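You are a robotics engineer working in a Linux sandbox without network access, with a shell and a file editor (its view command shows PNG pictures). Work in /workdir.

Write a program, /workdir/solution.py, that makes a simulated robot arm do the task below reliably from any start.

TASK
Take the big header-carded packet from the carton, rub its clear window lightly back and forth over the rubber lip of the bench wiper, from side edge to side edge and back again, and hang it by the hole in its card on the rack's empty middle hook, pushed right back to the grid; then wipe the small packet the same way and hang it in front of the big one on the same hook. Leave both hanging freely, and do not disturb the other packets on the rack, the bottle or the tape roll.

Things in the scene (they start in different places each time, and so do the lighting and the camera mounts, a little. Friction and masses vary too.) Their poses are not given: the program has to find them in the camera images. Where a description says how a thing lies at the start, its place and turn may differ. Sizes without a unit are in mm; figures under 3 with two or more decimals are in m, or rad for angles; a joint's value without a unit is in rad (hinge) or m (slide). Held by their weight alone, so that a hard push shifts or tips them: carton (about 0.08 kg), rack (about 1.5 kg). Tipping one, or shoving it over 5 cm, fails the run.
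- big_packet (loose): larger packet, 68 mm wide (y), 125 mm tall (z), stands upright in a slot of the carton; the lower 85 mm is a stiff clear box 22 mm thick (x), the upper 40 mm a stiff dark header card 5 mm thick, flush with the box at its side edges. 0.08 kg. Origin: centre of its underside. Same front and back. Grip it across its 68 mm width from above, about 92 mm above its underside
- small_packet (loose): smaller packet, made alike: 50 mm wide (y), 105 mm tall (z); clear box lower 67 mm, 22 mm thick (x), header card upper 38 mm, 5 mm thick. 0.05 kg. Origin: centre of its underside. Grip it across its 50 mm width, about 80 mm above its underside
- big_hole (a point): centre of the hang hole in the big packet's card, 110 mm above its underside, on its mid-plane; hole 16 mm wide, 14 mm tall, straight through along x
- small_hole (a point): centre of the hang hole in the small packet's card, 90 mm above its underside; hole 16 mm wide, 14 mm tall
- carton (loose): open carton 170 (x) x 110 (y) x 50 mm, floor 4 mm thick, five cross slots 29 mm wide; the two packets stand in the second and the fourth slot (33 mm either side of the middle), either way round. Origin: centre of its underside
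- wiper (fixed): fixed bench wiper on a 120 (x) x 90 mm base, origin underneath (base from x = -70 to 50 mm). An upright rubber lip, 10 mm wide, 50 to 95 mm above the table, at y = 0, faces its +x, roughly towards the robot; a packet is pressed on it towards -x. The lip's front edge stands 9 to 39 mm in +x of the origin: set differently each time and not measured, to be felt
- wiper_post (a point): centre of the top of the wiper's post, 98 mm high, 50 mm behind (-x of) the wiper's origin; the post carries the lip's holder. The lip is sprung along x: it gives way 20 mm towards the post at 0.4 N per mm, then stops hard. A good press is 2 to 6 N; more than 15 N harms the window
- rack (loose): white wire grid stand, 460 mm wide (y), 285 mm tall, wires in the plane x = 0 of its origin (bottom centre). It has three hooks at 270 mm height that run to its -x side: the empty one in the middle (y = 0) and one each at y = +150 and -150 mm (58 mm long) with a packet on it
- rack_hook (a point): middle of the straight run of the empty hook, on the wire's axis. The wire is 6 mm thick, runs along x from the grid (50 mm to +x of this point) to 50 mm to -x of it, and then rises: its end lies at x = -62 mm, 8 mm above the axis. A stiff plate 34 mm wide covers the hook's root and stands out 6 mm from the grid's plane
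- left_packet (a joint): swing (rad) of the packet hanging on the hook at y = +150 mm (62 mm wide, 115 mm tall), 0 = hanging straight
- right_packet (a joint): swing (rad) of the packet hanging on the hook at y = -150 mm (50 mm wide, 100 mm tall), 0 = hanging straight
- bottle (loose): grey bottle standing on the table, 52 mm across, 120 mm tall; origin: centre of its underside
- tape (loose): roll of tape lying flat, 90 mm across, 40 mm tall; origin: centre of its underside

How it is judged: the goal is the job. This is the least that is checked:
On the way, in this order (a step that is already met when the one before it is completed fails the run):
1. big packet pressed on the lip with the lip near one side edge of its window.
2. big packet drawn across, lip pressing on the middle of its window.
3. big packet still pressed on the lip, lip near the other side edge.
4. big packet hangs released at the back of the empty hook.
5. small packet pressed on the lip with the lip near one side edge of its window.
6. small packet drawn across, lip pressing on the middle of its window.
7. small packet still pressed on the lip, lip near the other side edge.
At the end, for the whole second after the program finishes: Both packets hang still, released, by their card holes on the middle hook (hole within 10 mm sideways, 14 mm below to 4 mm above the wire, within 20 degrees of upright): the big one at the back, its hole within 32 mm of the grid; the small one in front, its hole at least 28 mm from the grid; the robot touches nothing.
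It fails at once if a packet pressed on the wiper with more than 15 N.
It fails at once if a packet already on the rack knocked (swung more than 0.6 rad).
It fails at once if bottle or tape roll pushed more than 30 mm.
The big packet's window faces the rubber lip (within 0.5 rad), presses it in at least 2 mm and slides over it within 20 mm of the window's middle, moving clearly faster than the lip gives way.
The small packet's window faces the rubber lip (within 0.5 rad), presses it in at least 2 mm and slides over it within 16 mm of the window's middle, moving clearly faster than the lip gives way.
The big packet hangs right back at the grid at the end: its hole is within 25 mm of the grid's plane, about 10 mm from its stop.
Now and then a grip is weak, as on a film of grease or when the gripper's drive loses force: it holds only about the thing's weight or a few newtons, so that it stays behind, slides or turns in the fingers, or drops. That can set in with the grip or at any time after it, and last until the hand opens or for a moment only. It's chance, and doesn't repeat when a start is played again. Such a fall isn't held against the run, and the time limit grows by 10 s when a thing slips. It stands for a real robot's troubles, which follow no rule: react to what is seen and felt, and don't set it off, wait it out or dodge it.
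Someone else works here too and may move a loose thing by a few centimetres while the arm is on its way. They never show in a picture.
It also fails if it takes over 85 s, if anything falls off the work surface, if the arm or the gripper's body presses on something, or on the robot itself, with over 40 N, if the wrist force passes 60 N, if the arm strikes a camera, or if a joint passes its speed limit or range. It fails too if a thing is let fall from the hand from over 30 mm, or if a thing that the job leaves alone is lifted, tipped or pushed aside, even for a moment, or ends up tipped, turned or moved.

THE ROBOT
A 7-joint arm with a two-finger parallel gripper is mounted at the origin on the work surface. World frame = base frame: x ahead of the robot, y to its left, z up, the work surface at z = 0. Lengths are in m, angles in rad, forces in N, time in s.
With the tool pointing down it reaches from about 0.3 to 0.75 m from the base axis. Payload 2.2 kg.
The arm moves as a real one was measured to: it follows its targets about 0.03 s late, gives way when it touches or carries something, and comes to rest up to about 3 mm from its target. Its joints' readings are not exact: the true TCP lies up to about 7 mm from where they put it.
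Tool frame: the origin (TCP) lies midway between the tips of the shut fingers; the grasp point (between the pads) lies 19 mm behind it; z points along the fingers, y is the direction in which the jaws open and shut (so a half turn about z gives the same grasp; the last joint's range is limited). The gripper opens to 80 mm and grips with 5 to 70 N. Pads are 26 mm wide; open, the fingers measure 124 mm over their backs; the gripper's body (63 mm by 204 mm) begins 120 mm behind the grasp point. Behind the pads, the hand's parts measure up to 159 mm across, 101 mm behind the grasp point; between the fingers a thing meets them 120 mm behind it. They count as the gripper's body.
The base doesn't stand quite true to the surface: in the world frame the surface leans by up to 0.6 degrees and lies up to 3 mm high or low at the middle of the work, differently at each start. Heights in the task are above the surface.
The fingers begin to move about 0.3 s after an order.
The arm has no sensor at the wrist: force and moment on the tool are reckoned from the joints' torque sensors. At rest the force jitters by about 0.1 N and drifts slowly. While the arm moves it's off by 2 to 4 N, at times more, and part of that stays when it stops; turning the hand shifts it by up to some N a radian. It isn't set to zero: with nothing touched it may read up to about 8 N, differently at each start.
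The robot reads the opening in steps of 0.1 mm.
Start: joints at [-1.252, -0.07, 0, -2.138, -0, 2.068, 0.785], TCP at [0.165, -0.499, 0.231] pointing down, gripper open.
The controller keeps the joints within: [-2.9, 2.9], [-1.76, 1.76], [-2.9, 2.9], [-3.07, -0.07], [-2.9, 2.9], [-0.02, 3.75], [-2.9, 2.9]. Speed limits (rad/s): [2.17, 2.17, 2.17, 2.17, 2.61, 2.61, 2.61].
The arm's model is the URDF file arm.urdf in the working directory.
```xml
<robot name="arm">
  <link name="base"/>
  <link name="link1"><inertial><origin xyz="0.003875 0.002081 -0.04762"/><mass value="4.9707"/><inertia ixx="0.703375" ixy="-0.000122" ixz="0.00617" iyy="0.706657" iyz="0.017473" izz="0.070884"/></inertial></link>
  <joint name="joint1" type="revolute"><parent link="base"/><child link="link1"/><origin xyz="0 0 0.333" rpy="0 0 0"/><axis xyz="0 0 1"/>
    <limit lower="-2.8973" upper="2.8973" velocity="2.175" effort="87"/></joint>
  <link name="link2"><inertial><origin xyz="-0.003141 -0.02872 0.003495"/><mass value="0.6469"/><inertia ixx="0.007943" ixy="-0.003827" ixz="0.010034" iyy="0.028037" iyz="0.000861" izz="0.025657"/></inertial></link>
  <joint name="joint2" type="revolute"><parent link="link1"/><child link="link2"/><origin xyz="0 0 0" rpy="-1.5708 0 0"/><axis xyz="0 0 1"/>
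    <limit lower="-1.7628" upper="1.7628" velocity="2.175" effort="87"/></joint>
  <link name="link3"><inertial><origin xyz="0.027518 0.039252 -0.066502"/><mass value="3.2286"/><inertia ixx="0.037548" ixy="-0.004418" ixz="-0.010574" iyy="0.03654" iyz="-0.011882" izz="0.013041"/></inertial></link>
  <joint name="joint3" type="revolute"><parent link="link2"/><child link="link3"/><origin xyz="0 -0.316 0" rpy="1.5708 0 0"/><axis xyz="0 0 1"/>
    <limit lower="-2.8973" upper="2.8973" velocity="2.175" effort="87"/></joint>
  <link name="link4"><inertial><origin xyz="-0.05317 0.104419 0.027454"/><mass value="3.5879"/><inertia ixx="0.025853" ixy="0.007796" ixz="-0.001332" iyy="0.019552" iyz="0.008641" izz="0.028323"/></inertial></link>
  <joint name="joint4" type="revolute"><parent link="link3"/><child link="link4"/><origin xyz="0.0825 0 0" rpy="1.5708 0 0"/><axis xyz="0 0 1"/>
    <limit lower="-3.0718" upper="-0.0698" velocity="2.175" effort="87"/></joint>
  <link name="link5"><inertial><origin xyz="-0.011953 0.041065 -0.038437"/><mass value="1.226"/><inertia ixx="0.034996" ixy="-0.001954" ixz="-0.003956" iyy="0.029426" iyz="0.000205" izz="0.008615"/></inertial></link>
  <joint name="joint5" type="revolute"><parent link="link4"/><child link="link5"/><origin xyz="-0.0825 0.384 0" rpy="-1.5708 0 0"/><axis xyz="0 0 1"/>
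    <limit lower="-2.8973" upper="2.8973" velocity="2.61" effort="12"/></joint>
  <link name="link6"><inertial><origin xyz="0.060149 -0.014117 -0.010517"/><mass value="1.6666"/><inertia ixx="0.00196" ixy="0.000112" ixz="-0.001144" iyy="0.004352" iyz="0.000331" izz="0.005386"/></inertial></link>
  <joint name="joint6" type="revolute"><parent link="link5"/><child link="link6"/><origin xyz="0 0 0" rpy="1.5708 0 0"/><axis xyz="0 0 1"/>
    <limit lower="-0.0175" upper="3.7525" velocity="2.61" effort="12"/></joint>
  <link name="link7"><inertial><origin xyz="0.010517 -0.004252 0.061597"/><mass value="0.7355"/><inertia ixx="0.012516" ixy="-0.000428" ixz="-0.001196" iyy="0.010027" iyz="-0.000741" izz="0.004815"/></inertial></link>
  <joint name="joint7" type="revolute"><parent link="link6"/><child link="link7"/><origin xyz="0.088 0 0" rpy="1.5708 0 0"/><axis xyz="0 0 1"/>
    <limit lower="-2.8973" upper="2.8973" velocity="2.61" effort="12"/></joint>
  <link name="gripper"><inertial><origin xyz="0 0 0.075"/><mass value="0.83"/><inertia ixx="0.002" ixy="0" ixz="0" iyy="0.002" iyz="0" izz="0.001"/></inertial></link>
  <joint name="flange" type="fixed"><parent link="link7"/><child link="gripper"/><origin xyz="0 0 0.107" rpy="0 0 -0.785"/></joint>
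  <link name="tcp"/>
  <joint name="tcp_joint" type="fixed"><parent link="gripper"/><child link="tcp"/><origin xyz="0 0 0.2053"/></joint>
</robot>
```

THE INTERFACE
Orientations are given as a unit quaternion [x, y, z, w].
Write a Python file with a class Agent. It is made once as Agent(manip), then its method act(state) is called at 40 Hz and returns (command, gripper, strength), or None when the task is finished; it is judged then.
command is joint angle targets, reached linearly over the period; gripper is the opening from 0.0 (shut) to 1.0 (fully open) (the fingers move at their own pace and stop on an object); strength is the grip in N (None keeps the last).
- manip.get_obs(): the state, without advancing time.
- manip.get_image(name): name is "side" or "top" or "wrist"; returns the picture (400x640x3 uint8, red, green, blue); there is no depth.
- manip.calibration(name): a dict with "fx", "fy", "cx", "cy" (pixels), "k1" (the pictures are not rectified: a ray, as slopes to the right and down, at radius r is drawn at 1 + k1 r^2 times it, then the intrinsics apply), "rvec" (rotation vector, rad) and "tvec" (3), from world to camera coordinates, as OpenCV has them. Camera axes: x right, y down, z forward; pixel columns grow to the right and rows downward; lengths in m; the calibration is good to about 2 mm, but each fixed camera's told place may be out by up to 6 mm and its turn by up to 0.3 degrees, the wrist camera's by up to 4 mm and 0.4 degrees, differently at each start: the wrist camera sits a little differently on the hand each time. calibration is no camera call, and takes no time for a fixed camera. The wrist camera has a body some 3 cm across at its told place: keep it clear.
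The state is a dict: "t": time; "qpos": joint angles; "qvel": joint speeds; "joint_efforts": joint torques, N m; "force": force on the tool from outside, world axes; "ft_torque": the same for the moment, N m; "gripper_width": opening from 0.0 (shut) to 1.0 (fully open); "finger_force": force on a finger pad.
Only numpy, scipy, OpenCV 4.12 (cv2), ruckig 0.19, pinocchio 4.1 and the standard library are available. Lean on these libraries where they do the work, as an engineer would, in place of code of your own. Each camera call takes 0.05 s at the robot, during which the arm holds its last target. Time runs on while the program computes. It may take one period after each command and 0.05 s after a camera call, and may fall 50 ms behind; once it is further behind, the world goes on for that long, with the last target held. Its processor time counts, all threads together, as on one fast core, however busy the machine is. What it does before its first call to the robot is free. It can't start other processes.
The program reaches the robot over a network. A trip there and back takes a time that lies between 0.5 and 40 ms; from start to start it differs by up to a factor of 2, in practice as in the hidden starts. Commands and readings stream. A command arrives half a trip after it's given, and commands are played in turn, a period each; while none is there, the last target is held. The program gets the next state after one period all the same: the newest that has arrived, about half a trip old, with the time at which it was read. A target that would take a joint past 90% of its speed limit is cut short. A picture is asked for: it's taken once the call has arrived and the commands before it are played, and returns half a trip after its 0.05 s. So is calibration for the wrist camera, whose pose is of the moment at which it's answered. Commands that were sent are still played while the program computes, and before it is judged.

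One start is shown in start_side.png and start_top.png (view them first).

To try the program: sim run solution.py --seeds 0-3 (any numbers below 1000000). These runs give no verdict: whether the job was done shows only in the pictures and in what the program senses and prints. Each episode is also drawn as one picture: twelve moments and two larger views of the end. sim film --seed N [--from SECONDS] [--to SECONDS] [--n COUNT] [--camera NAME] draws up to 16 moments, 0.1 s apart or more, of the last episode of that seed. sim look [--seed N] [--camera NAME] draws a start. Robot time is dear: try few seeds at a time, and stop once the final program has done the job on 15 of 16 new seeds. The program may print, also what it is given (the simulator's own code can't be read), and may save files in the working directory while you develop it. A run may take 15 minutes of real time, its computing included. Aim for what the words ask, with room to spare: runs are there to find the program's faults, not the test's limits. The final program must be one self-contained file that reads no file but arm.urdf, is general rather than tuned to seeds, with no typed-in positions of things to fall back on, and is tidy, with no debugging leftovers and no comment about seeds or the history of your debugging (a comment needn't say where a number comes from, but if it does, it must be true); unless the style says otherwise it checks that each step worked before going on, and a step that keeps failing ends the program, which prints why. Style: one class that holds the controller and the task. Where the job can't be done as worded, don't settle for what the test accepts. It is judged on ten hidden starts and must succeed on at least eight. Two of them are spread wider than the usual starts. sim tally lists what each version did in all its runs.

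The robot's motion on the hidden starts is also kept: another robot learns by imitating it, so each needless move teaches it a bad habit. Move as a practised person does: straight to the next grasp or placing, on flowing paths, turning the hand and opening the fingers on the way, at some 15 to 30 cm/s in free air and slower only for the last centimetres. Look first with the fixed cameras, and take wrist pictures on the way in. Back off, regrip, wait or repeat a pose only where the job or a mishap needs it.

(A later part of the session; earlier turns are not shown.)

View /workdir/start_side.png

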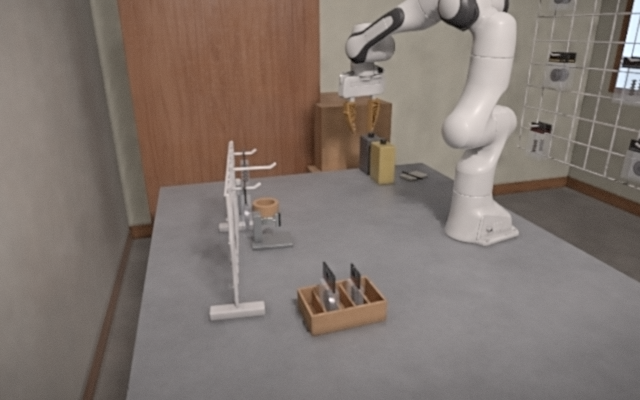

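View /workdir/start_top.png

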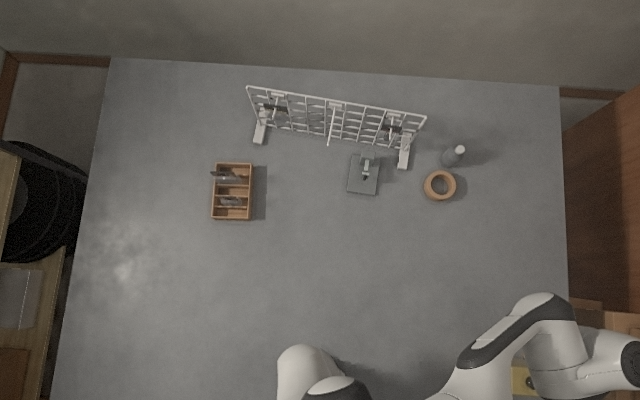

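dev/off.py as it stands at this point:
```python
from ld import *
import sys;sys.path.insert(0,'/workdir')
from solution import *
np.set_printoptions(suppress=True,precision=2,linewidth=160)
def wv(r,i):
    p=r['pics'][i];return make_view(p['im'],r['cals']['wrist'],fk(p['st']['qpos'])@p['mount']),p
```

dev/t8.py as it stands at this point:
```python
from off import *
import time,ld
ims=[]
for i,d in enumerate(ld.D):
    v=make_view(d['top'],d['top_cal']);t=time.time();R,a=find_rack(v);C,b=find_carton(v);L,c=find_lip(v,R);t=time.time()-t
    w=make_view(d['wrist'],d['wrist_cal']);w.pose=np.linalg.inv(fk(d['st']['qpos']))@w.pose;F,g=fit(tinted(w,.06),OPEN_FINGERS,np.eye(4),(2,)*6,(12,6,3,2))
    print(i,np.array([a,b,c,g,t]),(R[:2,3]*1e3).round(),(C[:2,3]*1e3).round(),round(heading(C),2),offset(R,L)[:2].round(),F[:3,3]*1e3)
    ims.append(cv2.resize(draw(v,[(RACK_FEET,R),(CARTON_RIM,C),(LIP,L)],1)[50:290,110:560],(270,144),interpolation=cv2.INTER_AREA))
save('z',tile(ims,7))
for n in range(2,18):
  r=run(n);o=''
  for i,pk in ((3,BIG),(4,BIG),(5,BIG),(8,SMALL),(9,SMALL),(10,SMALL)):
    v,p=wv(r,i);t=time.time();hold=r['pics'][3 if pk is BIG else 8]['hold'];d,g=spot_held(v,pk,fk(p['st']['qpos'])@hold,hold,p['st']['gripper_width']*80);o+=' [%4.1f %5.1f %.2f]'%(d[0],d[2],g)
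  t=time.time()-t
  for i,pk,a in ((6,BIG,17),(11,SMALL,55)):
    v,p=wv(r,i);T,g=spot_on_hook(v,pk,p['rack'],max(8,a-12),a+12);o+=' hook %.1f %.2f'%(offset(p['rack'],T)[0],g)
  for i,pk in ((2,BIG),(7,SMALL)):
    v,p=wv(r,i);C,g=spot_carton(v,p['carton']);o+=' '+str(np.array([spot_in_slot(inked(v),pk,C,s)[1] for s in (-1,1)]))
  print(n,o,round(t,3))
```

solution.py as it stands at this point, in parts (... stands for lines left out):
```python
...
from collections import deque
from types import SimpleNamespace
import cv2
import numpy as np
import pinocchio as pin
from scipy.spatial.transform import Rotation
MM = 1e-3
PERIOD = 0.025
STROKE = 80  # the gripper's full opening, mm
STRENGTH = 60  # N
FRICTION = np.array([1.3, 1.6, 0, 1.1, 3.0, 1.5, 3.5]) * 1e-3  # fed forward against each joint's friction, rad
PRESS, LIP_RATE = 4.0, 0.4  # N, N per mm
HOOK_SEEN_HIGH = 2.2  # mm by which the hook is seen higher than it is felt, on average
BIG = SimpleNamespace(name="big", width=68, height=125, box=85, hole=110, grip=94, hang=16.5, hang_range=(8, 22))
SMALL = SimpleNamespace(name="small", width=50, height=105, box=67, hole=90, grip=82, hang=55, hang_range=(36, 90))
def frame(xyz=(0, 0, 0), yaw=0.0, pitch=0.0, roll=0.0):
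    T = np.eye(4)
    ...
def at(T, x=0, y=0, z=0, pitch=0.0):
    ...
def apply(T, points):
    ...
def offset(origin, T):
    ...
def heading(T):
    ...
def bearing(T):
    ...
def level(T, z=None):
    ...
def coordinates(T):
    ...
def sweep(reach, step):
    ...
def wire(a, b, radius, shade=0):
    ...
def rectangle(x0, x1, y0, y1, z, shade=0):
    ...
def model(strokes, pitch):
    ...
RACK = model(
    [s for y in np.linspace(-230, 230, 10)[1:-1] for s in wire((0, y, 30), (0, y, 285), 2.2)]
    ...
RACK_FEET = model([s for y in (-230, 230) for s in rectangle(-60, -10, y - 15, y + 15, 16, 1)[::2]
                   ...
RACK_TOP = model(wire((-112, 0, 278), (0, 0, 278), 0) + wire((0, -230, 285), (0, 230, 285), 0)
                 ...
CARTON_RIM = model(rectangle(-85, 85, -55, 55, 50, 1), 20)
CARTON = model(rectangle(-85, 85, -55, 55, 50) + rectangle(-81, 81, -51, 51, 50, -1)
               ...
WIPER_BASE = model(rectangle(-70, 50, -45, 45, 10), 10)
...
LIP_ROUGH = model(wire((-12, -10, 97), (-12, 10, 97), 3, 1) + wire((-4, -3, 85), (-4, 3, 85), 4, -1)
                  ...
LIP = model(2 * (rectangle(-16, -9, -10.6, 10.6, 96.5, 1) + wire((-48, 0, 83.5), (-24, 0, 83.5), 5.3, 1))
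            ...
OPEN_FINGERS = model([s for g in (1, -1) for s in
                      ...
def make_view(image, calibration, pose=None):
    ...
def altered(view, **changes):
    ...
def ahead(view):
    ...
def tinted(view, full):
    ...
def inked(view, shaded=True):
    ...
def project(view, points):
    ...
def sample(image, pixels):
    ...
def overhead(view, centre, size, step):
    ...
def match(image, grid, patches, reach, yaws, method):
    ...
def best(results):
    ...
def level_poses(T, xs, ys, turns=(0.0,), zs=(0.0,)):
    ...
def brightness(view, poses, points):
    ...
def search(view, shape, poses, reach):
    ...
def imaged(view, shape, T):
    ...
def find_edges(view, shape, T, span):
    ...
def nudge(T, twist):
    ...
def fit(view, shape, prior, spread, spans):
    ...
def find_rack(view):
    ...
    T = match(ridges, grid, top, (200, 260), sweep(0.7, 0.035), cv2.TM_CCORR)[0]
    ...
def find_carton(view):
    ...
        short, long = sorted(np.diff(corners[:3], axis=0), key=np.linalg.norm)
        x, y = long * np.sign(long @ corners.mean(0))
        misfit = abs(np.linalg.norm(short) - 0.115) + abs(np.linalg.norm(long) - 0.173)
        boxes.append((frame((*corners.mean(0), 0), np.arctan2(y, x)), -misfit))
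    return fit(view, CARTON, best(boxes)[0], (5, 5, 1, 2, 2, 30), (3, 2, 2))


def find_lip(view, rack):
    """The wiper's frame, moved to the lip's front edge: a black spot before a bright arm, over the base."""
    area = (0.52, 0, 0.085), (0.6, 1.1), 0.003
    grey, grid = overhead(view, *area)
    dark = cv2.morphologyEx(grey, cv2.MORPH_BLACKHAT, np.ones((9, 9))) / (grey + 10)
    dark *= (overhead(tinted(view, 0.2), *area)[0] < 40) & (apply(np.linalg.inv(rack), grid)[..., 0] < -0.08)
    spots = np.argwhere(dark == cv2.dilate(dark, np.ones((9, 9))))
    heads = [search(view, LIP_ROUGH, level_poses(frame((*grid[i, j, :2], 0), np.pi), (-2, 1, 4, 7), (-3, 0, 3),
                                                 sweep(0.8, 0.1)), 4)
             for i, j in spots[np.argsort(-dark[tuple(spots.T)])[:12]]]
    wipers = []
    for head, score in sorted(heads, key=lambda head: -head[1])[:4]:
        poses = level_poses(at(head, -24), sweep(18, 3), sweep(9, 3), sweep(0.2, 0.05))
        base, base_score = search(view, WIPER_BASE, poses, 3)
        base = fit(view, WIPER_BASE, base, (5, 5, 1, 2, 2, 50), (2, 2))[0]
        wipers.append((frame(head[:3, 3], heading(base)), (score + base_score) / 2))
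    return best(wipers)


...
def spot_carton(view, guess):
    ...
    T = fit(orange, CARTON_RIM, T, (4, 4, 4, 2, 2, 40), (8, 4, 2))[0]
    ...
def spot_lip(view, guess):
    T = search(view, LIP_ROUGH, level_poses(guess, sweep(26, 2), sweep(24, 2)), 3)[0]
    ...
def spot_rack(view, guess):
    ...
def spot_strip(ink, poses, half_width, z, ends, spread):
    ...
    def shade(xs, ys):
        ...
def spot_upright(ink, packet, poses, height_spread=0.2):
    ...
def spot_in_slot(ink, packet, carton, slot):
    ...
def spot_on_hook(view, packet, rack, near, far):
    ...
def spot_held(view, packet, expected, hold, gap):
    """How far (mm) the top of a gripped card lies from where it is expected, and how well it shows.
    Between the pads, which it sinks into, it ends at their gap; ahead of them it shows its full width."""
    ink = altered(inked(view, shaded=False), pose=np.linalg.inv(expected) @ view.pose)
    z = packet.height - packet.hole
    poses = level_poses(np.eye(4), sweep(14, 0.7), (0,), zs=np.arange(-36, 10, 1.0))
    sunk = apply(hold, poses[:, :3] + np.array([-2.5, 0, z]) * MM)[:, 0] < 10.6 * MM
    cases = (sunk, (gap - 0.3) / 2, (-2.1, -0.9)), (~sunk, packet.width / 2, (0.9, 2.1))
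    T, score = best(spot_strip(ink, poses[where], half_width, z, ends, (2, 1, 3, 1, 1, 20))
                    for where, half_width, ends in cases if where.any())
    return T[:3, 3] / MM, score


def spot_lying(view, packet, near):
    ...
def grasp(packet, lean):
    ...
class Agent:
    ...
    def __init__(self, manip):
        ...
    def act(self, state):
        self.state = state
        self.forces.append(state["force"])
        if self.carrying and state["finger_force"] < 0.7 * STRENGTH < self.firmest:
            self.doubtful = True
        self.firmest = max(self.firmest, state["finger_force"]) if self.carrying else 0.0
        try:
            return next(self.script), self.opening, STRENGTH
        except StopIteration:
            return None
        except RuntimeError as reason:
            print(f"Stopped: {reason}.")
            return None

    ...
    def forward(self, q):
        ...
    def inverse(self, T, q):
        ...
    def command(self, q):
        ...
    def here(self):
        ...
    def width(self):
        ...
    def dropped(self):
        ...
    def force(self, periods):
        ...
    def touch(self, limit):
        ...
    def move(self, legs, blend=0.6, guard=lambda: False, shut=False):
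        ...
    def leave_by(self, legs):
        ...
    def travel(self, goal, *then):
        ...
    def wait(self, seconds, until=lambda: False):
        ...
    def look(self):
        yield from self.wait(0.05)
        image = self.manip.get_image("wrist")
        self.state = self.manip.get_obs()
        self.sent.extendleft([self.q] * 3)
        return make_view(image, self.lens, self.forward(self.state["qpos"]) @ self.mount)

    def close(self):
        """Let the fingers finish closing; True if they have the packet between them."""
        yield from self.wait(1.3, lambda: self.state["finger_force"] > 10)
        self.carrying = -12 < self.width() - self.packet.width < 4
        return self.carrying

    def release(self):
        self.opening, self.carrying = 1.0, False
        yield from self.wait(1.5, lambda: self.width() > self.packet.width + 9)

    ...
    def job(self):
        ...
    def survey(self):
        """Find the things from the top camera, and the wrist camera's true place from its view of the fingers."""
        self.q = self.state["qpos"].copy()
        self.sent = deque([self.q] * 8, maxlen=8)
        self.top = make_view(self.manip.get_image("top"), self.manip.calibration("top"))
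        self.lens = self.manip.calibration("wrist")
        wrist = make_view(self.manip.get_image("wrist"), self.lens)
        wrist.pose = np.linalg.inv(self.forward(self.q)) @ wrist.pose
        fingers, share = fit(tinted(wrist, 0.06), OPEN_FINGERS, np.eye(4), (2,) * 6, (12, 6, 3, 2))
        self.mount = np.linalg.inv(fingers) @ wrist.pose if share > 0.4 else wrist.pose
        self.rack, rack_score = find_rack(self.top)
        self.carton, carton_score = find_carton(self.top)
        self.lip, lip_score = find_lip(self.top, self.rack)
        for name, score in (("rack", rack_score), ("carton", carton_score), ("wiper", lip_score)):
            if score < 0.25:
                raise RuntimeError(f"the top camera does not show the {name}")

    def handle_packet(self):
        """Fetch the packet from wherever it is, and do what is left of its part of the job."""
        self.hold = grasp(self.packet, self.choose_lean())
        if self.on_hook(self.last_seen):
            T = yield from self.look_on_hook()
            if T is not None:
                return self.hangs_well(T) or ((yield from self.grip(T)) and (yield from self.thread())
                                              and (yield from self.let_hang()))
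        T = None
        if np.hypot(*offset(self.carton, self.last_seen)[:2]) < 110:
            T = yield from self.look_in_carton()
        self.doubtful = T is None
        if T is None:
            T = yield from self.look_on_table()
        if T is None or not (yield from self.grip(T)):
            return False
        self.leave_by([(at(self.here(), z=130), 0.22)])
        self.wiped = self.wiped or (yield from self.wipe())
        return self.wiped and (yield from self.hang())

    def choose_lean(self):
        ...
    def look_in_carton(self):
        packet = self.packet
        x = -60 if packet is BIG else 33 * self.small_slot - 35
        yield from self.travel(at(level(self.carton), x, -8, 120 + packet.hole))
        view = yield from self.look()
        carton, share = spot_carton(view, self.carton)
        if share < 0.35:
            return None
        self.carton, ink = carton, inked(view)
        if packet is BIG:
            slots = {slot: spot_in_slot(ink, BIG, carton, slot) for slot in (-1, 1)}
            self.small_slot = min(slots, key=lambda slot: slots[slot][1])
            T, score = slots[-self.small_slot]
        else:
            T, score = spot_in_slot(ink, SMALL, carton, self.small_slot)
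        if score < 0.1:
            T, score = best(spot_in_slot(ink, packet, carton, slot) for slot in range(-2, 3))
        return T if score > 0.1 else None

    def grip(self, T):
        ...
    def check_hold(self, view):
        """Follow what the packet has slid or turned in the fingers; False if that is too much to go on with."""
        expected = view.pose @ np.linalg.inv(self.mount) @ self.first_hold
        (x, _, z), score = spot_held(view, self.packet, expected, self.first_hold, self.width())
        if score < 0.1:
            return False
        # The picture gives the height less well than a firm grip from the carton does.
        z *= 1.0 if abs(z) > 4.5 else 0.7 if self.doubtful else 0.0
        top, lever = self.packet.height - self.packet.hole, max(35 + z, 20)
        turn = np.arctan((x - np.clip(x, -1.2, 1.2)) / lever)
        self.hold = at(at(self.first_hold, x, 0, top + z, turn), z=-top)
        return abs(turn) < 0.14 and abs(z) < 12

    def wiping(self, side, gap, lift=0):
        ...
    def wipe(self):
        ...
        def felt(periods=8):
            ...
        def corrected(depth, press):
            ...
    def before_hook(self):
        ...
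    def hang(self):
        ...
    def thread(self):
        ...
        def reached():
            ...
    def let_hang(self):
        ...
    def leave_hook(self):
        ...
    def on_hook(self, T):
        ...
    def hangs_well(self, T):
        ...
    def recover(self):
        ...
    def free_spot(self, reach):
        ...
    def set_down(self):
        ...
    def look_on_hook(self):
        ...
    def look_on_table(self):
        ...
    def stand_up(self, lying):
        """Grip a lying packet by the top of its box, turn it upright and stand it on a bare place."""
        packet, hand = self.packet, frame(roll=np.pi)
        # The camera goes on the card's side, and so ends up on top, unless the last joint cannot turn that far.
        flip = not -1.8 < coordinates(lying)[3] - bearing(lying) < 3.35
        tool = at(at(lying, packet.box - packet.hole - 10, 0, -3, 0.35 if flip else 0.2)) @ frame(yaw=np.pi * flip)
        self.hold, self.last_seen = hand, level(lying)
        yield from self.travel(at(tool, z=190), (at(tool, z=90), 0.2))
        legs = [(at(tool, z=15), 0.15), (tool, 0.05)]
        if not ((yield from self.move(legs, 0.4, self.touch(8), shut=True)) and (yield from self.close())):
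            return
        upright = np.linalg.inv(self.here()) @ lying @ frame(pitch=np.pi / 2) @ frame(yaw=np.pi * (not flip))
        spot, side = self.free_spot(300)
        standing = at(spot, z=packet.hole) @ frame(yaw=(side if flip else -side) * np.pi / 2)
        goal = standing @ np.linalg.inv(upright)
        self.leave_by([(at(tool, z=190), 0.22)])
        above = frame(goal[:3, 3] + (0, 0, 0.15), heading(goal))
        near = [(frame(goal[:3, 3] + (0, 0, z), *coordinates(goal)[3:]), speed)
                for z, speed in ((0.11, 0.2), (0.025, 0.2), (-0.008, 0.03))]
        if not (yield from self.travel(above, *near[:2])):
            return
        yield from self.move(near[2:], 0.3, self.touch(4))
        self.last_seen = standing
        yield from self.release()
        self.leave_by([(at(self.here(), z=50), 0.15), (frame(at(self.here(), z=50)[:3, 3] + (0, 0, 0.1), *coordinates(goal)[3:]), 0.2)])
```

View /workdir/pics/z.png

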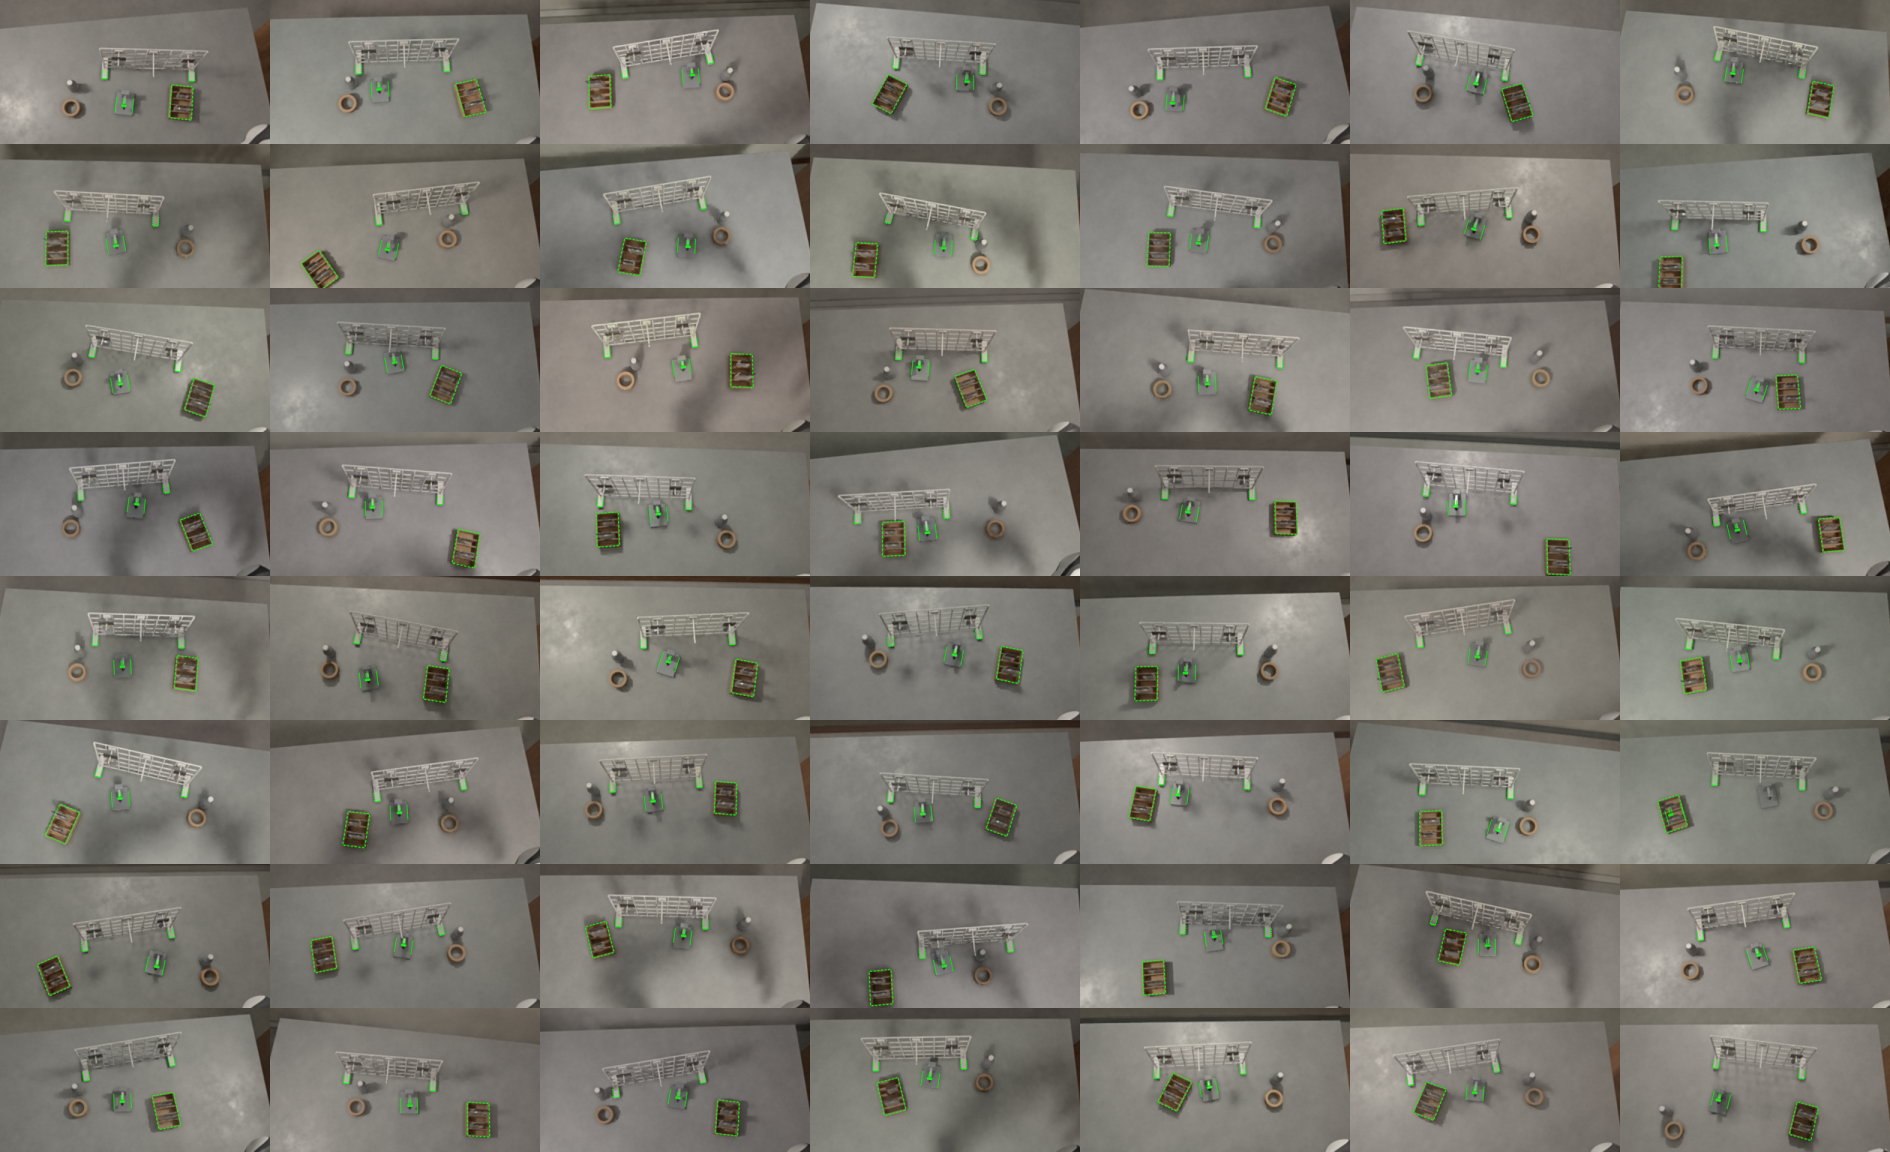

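```bash
cd /workdir; cat > dev/ed.py <<'E'
def ed(*pairs):
    s=open('/workdir/solution.py').read()
    for a,b in pairs:
        assert s.count(a)==1,(s.count(a),a);s=s.replace(a,b)
    open('/workdir/solution.py','w').write(s)
E
cd dev; python3 - <<'E'
from ed import ed
ed(("def find_lip(view, rack):","def find_lip(view, rack, carton):"),
("""    dark *= (overhead(tinted(view, 0.2), *area)[0] < 40) & (apply(np.linalg.inv(rack), grid)[..., 0] < -0.08)
""","""    dark *= (overhead(tinted(view, 0.2), *area)[0] < 40) & (apply(np.linalg.inv(rack), grid)[..., 0] < -0.08)
    dark *= (np.abs(apply(np.linalg.inv(carton), grid)[..., :2]) > (0.1, 0.08)).any(-1)
"""),
("find_lip(self.top, self.rack)","find_lip(self.top, self.rack, self.carton)"),
("""        if self.carrying and state["finger_force"] < 0.7 * STRENGTH < self.firmest:
            self.doubtful = True
        self.firmest = max(self.firmest, state["finger_force"]) if self.carrying else 0.0
""","""        if self.carrying and state["finger_force"] < 0.7 * STRENGTH:
            self.doubtful = True
"""),
("""> 10)
        self.carrying =""","""> 10)
        yield from self.wait(0.05)
        self.carrying ="""),
("(~sunk, packet.width / 2, (0.9, 2.1))","(~sunk, (packet.width - 0.7) / 2, (0.9, 2.1))"),
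("abs(z) > 4.5 else","abs(z) > 6 else"),
("if np.hypot(*offset(self.carton, self.last_seen)[:2]) < 110:","if (np.abs(offset(self.carton, self.last_seen)[:2]) < (95, 70)).all():"),
("""        self.carton, ink = carton, inked(view)
""","""        untouched = self.last_seen is self.carton
        self.carton, ink = carton, inked(view)
"""),
("""        if score < 0.1:
            T, score = best(spot_in_slot(ink, packet, carton, slot) for slot in range(-2, 3))
        return T if score > 0.1 else None""","""        if untouched:
            return T
        T, score = best(spot_in_slot(ink, packet, carton, slot) for slot in range(-2, 3))
        return T if score > 0.09 else None"""),
("frame(pitch=np.pi / 2) @ frame(yaw=np.pi * (not flip))","frame(pitch=np.pi / 2) @ frame(yaw=np.pi)"),
("(side if flip else -side) * np.pi / 2","side * np.pi / 2"),
)
E
sed -i 's/find_lip(v,R)/find_lip(v,R,C)/' t8.py; python3 t8.py | sed -n 42p
cat > t9.py <<'E'
from off import *
import solution as S,ld
for k in (0,8,13):
 d=ld.D[k]
 for dyaw in np.arange(0,6.28,.7):
  class M:
    def get_image(s,n): return d[n]
    def calibration(s,n): return d[n+'_cal']
  import os;os.chdir('/workdir')
  a=Agent(M());st=dict(d['st']);a.state=st;a.forces.extend([np.zeros(3)]*30);a.survey();a.packet=BIG;a.hold=grasp(BIG,.26)
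  lying=frame((.42,(.15,-.1)[k==8],.011),dyaw)
  def sc():
    yield from a.travel(frame((.38,0,.25)))
    yield from a.stand_up(lying)
    a.hold=grasp(BIG,.26);yield from a.travel(at(level(a.last_seen,0),-50,0,250))
    print(' end err',(offset(at(level(a.last_seen,0),-50,0,250),a.here())).round(),end='')
  Q=[];worst=0;inv=a.inverse
  def inv2(T,q):
    global worst
    r=inv(T,q);worst=max(worst,np.abs(a.forward(r)-T).max());return r
  a.inverse=inv2
  for q in sc():
    st['qpos']=a.q;Q.append(a.q);st['gripper_width']=1 if a.opening else 65/80;st['finger_force']=0 if a.opening else 60
  Q=np.array(Q);print(k,round(dyaw,1),len(Q)/40,'ik %.3f'%worst,Q.min(0),Q.max(0),a.last_seen[:2,3],round(heading(a.last_seen),1))
E
python3 t9.py
```

```text
41 [0.79 0.61 0.58 0.71 0.12] [681. -61.] [495. 384.] 0.29 [-133.  -61.] [ 1.1   1.34 -0.58]
 end err [ -68. -140.  -26.]0 0.0 21.275 ik 0.915 [-1.25 -1.34  0.   -3.04 -2.87  1.39  0.64] [ 1.42  0.62  0.   -2.01  0.11  3.72  2.87] [0.31 0.21] 2.2
 end err [ -68. -140.  -26.]0 0.7 22.225 ik 0.915 [-1.25 -1.34  0.   -3.04 -2.87  1.39  0.5 ] [ 1.42  0.62  0.   -2.01  0.06  3.72  2.87] [0.31 0.21] 2.2
 end err [ -68. -140.  -26.]0 1.4 23.475 ik 0.915 [-1.25 -1.34  0.   -3.04 -2.87  1.39 -0.07] [ 1.42  0.62  0.   -2.01  0.05  3.72  2.87] [0.31 0.21] 2.2
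 end err [ -68. -140.  -26.]0 2.1 24.825 ik 0.915 [-1.25 -1.34  0.   -3.04 -2.87  1.39 -0.7 ] [ 1.42  0.62  0.   -2.01  0.08  3.72  2.87] [0.31 0.21] 2.2
 end err [ -68. -140.  -26.]0 2.8 26.175 ik 0.915 [-1.25 -1.34  0.   -3.04 -2.87  1.39 -1.46] [ 1.42  0.62  0.   -2.01  0.11  3.72  2.87] [0.31 0.21] 2.2
 end err [ -68. -140.  -26.]0 3.5 27.575 ik 0.915 [-1.25 -1.34  0.   -3.04 -2.87  1.39 -2.39] [ 1.42  0.62  0.   -2.01  0.14  3.72  2.87] [0.31 0.21] 2.2
 end err [-0. -0. -0.]0 4.2 16.475 ik 0.000 [-1.25 -0.76  0.   -2.87 -0.86  1.49 -1.22] [ 1.33  0.47  0.   -2.14  1.15  2.92  0.79] [0.31 0.21] 2.2
 end err [ -68. -140.  -26.]0 4.9 21.6 ik 0.915 [-1.25 -1.34  0.   -3.04 -2.87  1.39  0.64] [ 1.42  0.62  0.   -2.01  0.48  3.72  2.87] [0.31 0.21] 2.2
 end err [ -68. -140.  -26.]0 5.6 20.975 ik 0.915 [-1.25 -1.34  0.   -3.04 -2.87  1.39  0.64] [ 1.42  0.62  0.   -2.01  0.31  3.72  2.87] [0.31 0.21] 2.2
 end err [  447. -1097.  -324.]8 0.0 149.1 ik 1.953 [-2.87 -1.73  0.   -3.04 -2.87  0.01 -2.87] [ 2.87  1.73  0.   -0.1   2.87  3.72  2.87] [ 0.36 -0.11] -1.9
 end err [  447. -1097.  -324.]8 0.7 129.6 ik 1.973 [-2.87 -1.73  0.   -3.04 -2.87  0.01 -2.87] [ 2.87  1.73  0.   -0.1   2.87  3.72  2.87] [ 0.36 -0.11] -1.9
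 end err [-182.   95.  -30.]8 1.4 70.5 ik 1.706 [-2.87 -1.73  0.   -3.04 -2.87  0.01 -2.87] [ 2.87  1.73  0.   -0.1   2.87  3.72  2.87] [ 0.36 -0.11] -1.9
 end err [  550. -1029.  -323.]8 2.1 136.525 ik 1.973 [-2.87 -1.73  0.   -3.04 -2.87  0.01 -2.87] [ 2.87  1.73  0.   -0.1   2.87  3.72  2.87] [ 0.36 -0.11] -1.9
 end err [  550. -1029.  -323.]8 2.8 95.525 ik 1.973 [-2.87 -1.73  0.   -3.04 -2.87  0.01 -2.87] [ 2.87  1.73  0.   -0.1   2.87  3.72  2.87] [ 0.36 -0.11] -1.9
 end err [ 0. -0. -0.]8 3.5 17.075 ik 0.000 [-1.25 -0.76  0.   -2.89 -0.28  1.49 -0.94] [ 0.    0.47  0.   -2.14  1.27  2.98  2.79] [ 0.36 -0.11] -1.9
 end err [ 0. -0.  0.]8 4.2 18.2 ik 0.000 [-1.25 -0.76  0.   -2.87 -0.28  1.49 -1.31] [ 0.    0.47  0.   -2.14  0.86  2.68  2.79] [ 0.36 -0.11] -1.9
 end err [  138. -1194.  -323.]8 4.9 89.25 ik 1.973 [-2.87 -1.73  0.   -3.04 -2.87  0.01 -2.87] [ 2.87  1.73  0.   -0.1   2.87  3.72  2.87] [ 0.36 -0.11] -1.9
 end err [  447. -1097.  -324.]8 5.6 139.7 ik 1.973 [-2.87 -1.73  0.   -3.04 -2.87  0.01 -2.87] [ 2.87  1.73  0.   -0.1   2.87  3.72  2.87] [ 0.36 -0.11] -1.9
 end err [-36. 149. -37.]13 0.0 126.675 ik 1.902 [-2.87 -1.73 -0.   -3.04 -2.87  0.01 -2.87] [ 2.87  1.73 -0.   -0.1   2.87  3.72  2.87] [ 0.31 -0.21] 1.0
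 end err [-36. 149. -37.]13 0.7 127.625 ik 1.902 [-2.87 -1.73 -0.   -3.04 -2.87  0.01 -2.87] [ 2.87  1.73 -0.   -0.1   2.87  3.72  2.87] [ 0.31 -0.21] 1.0
 end err [-36. 149. -37.]13 1.4 128.9 ik 1.902 [-2.87 -1.73 -0.   -3.04 -2.87  0.01 -2.87] [ 2.87  1.73 -0.   -0.1   2.87  3.72  2.87] [ 0.31 -0.21] 1.0
 end err [-36. 149. -37.]13 2.1 130.25 ik 1.902 [-2.87 -1.73 -0.   -3.04 -2.87  0.01 -2.87] [ 2.87  1.73 -0.   -0.1   2.87  3.72  2.87] [ 0.31 -0.21] 1.0
 end err [-36. 149. -37.]13 2.8 131.6 ik 1.902 [-2.87 -1.73 -0.   -3.04 -2.87  0.01 -2.87] [ 2.87  1.73 -0.   -0.1   2.87  3.72  2.87] [ 0.31 -0.21] 1.0
 end err [-36. 149. -37.]13 3.5 133.0 ik 1.902 [-2.87 -1.73 -0.   -3.04 -2.87  0.01 -2.87] [ 2.87  1.73 -0.   -0.1   2.87  3.72  2.87] [ 0.31 -0.21] 1.0
 end err [ 0.  0. -0.]13 4.2 16.525 ik 0.000 [-1.25 -0.76 -0.   -2.87 -0.86  1.49 -1.22] [ 0.42  0.47 -0.   -2.14  1.15  2.92  0.79] [ 0.31 -0.21] 1.0
 end err [-36. 149. -37.]13 4.9 126.675 ik 1.902 [-2.87 -1.73 -0.   -3.04 -2.87  0.01 -2.87] [ 2.87  1.73 -0.   -0.1   2.87  3.72  2.87] [ 0.31 -0.21] 1.0
 end err [-36. 149. -37.]13 5.6 126.275 ik 1.902 [-2.87 -1.73 -0.   -3.04 -2.87  0.01 -2.87] [ 2.87  1.73 -0.   -0.1   2.87  3.72  2.87] [ 0.31 -0.21] 1.0
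```

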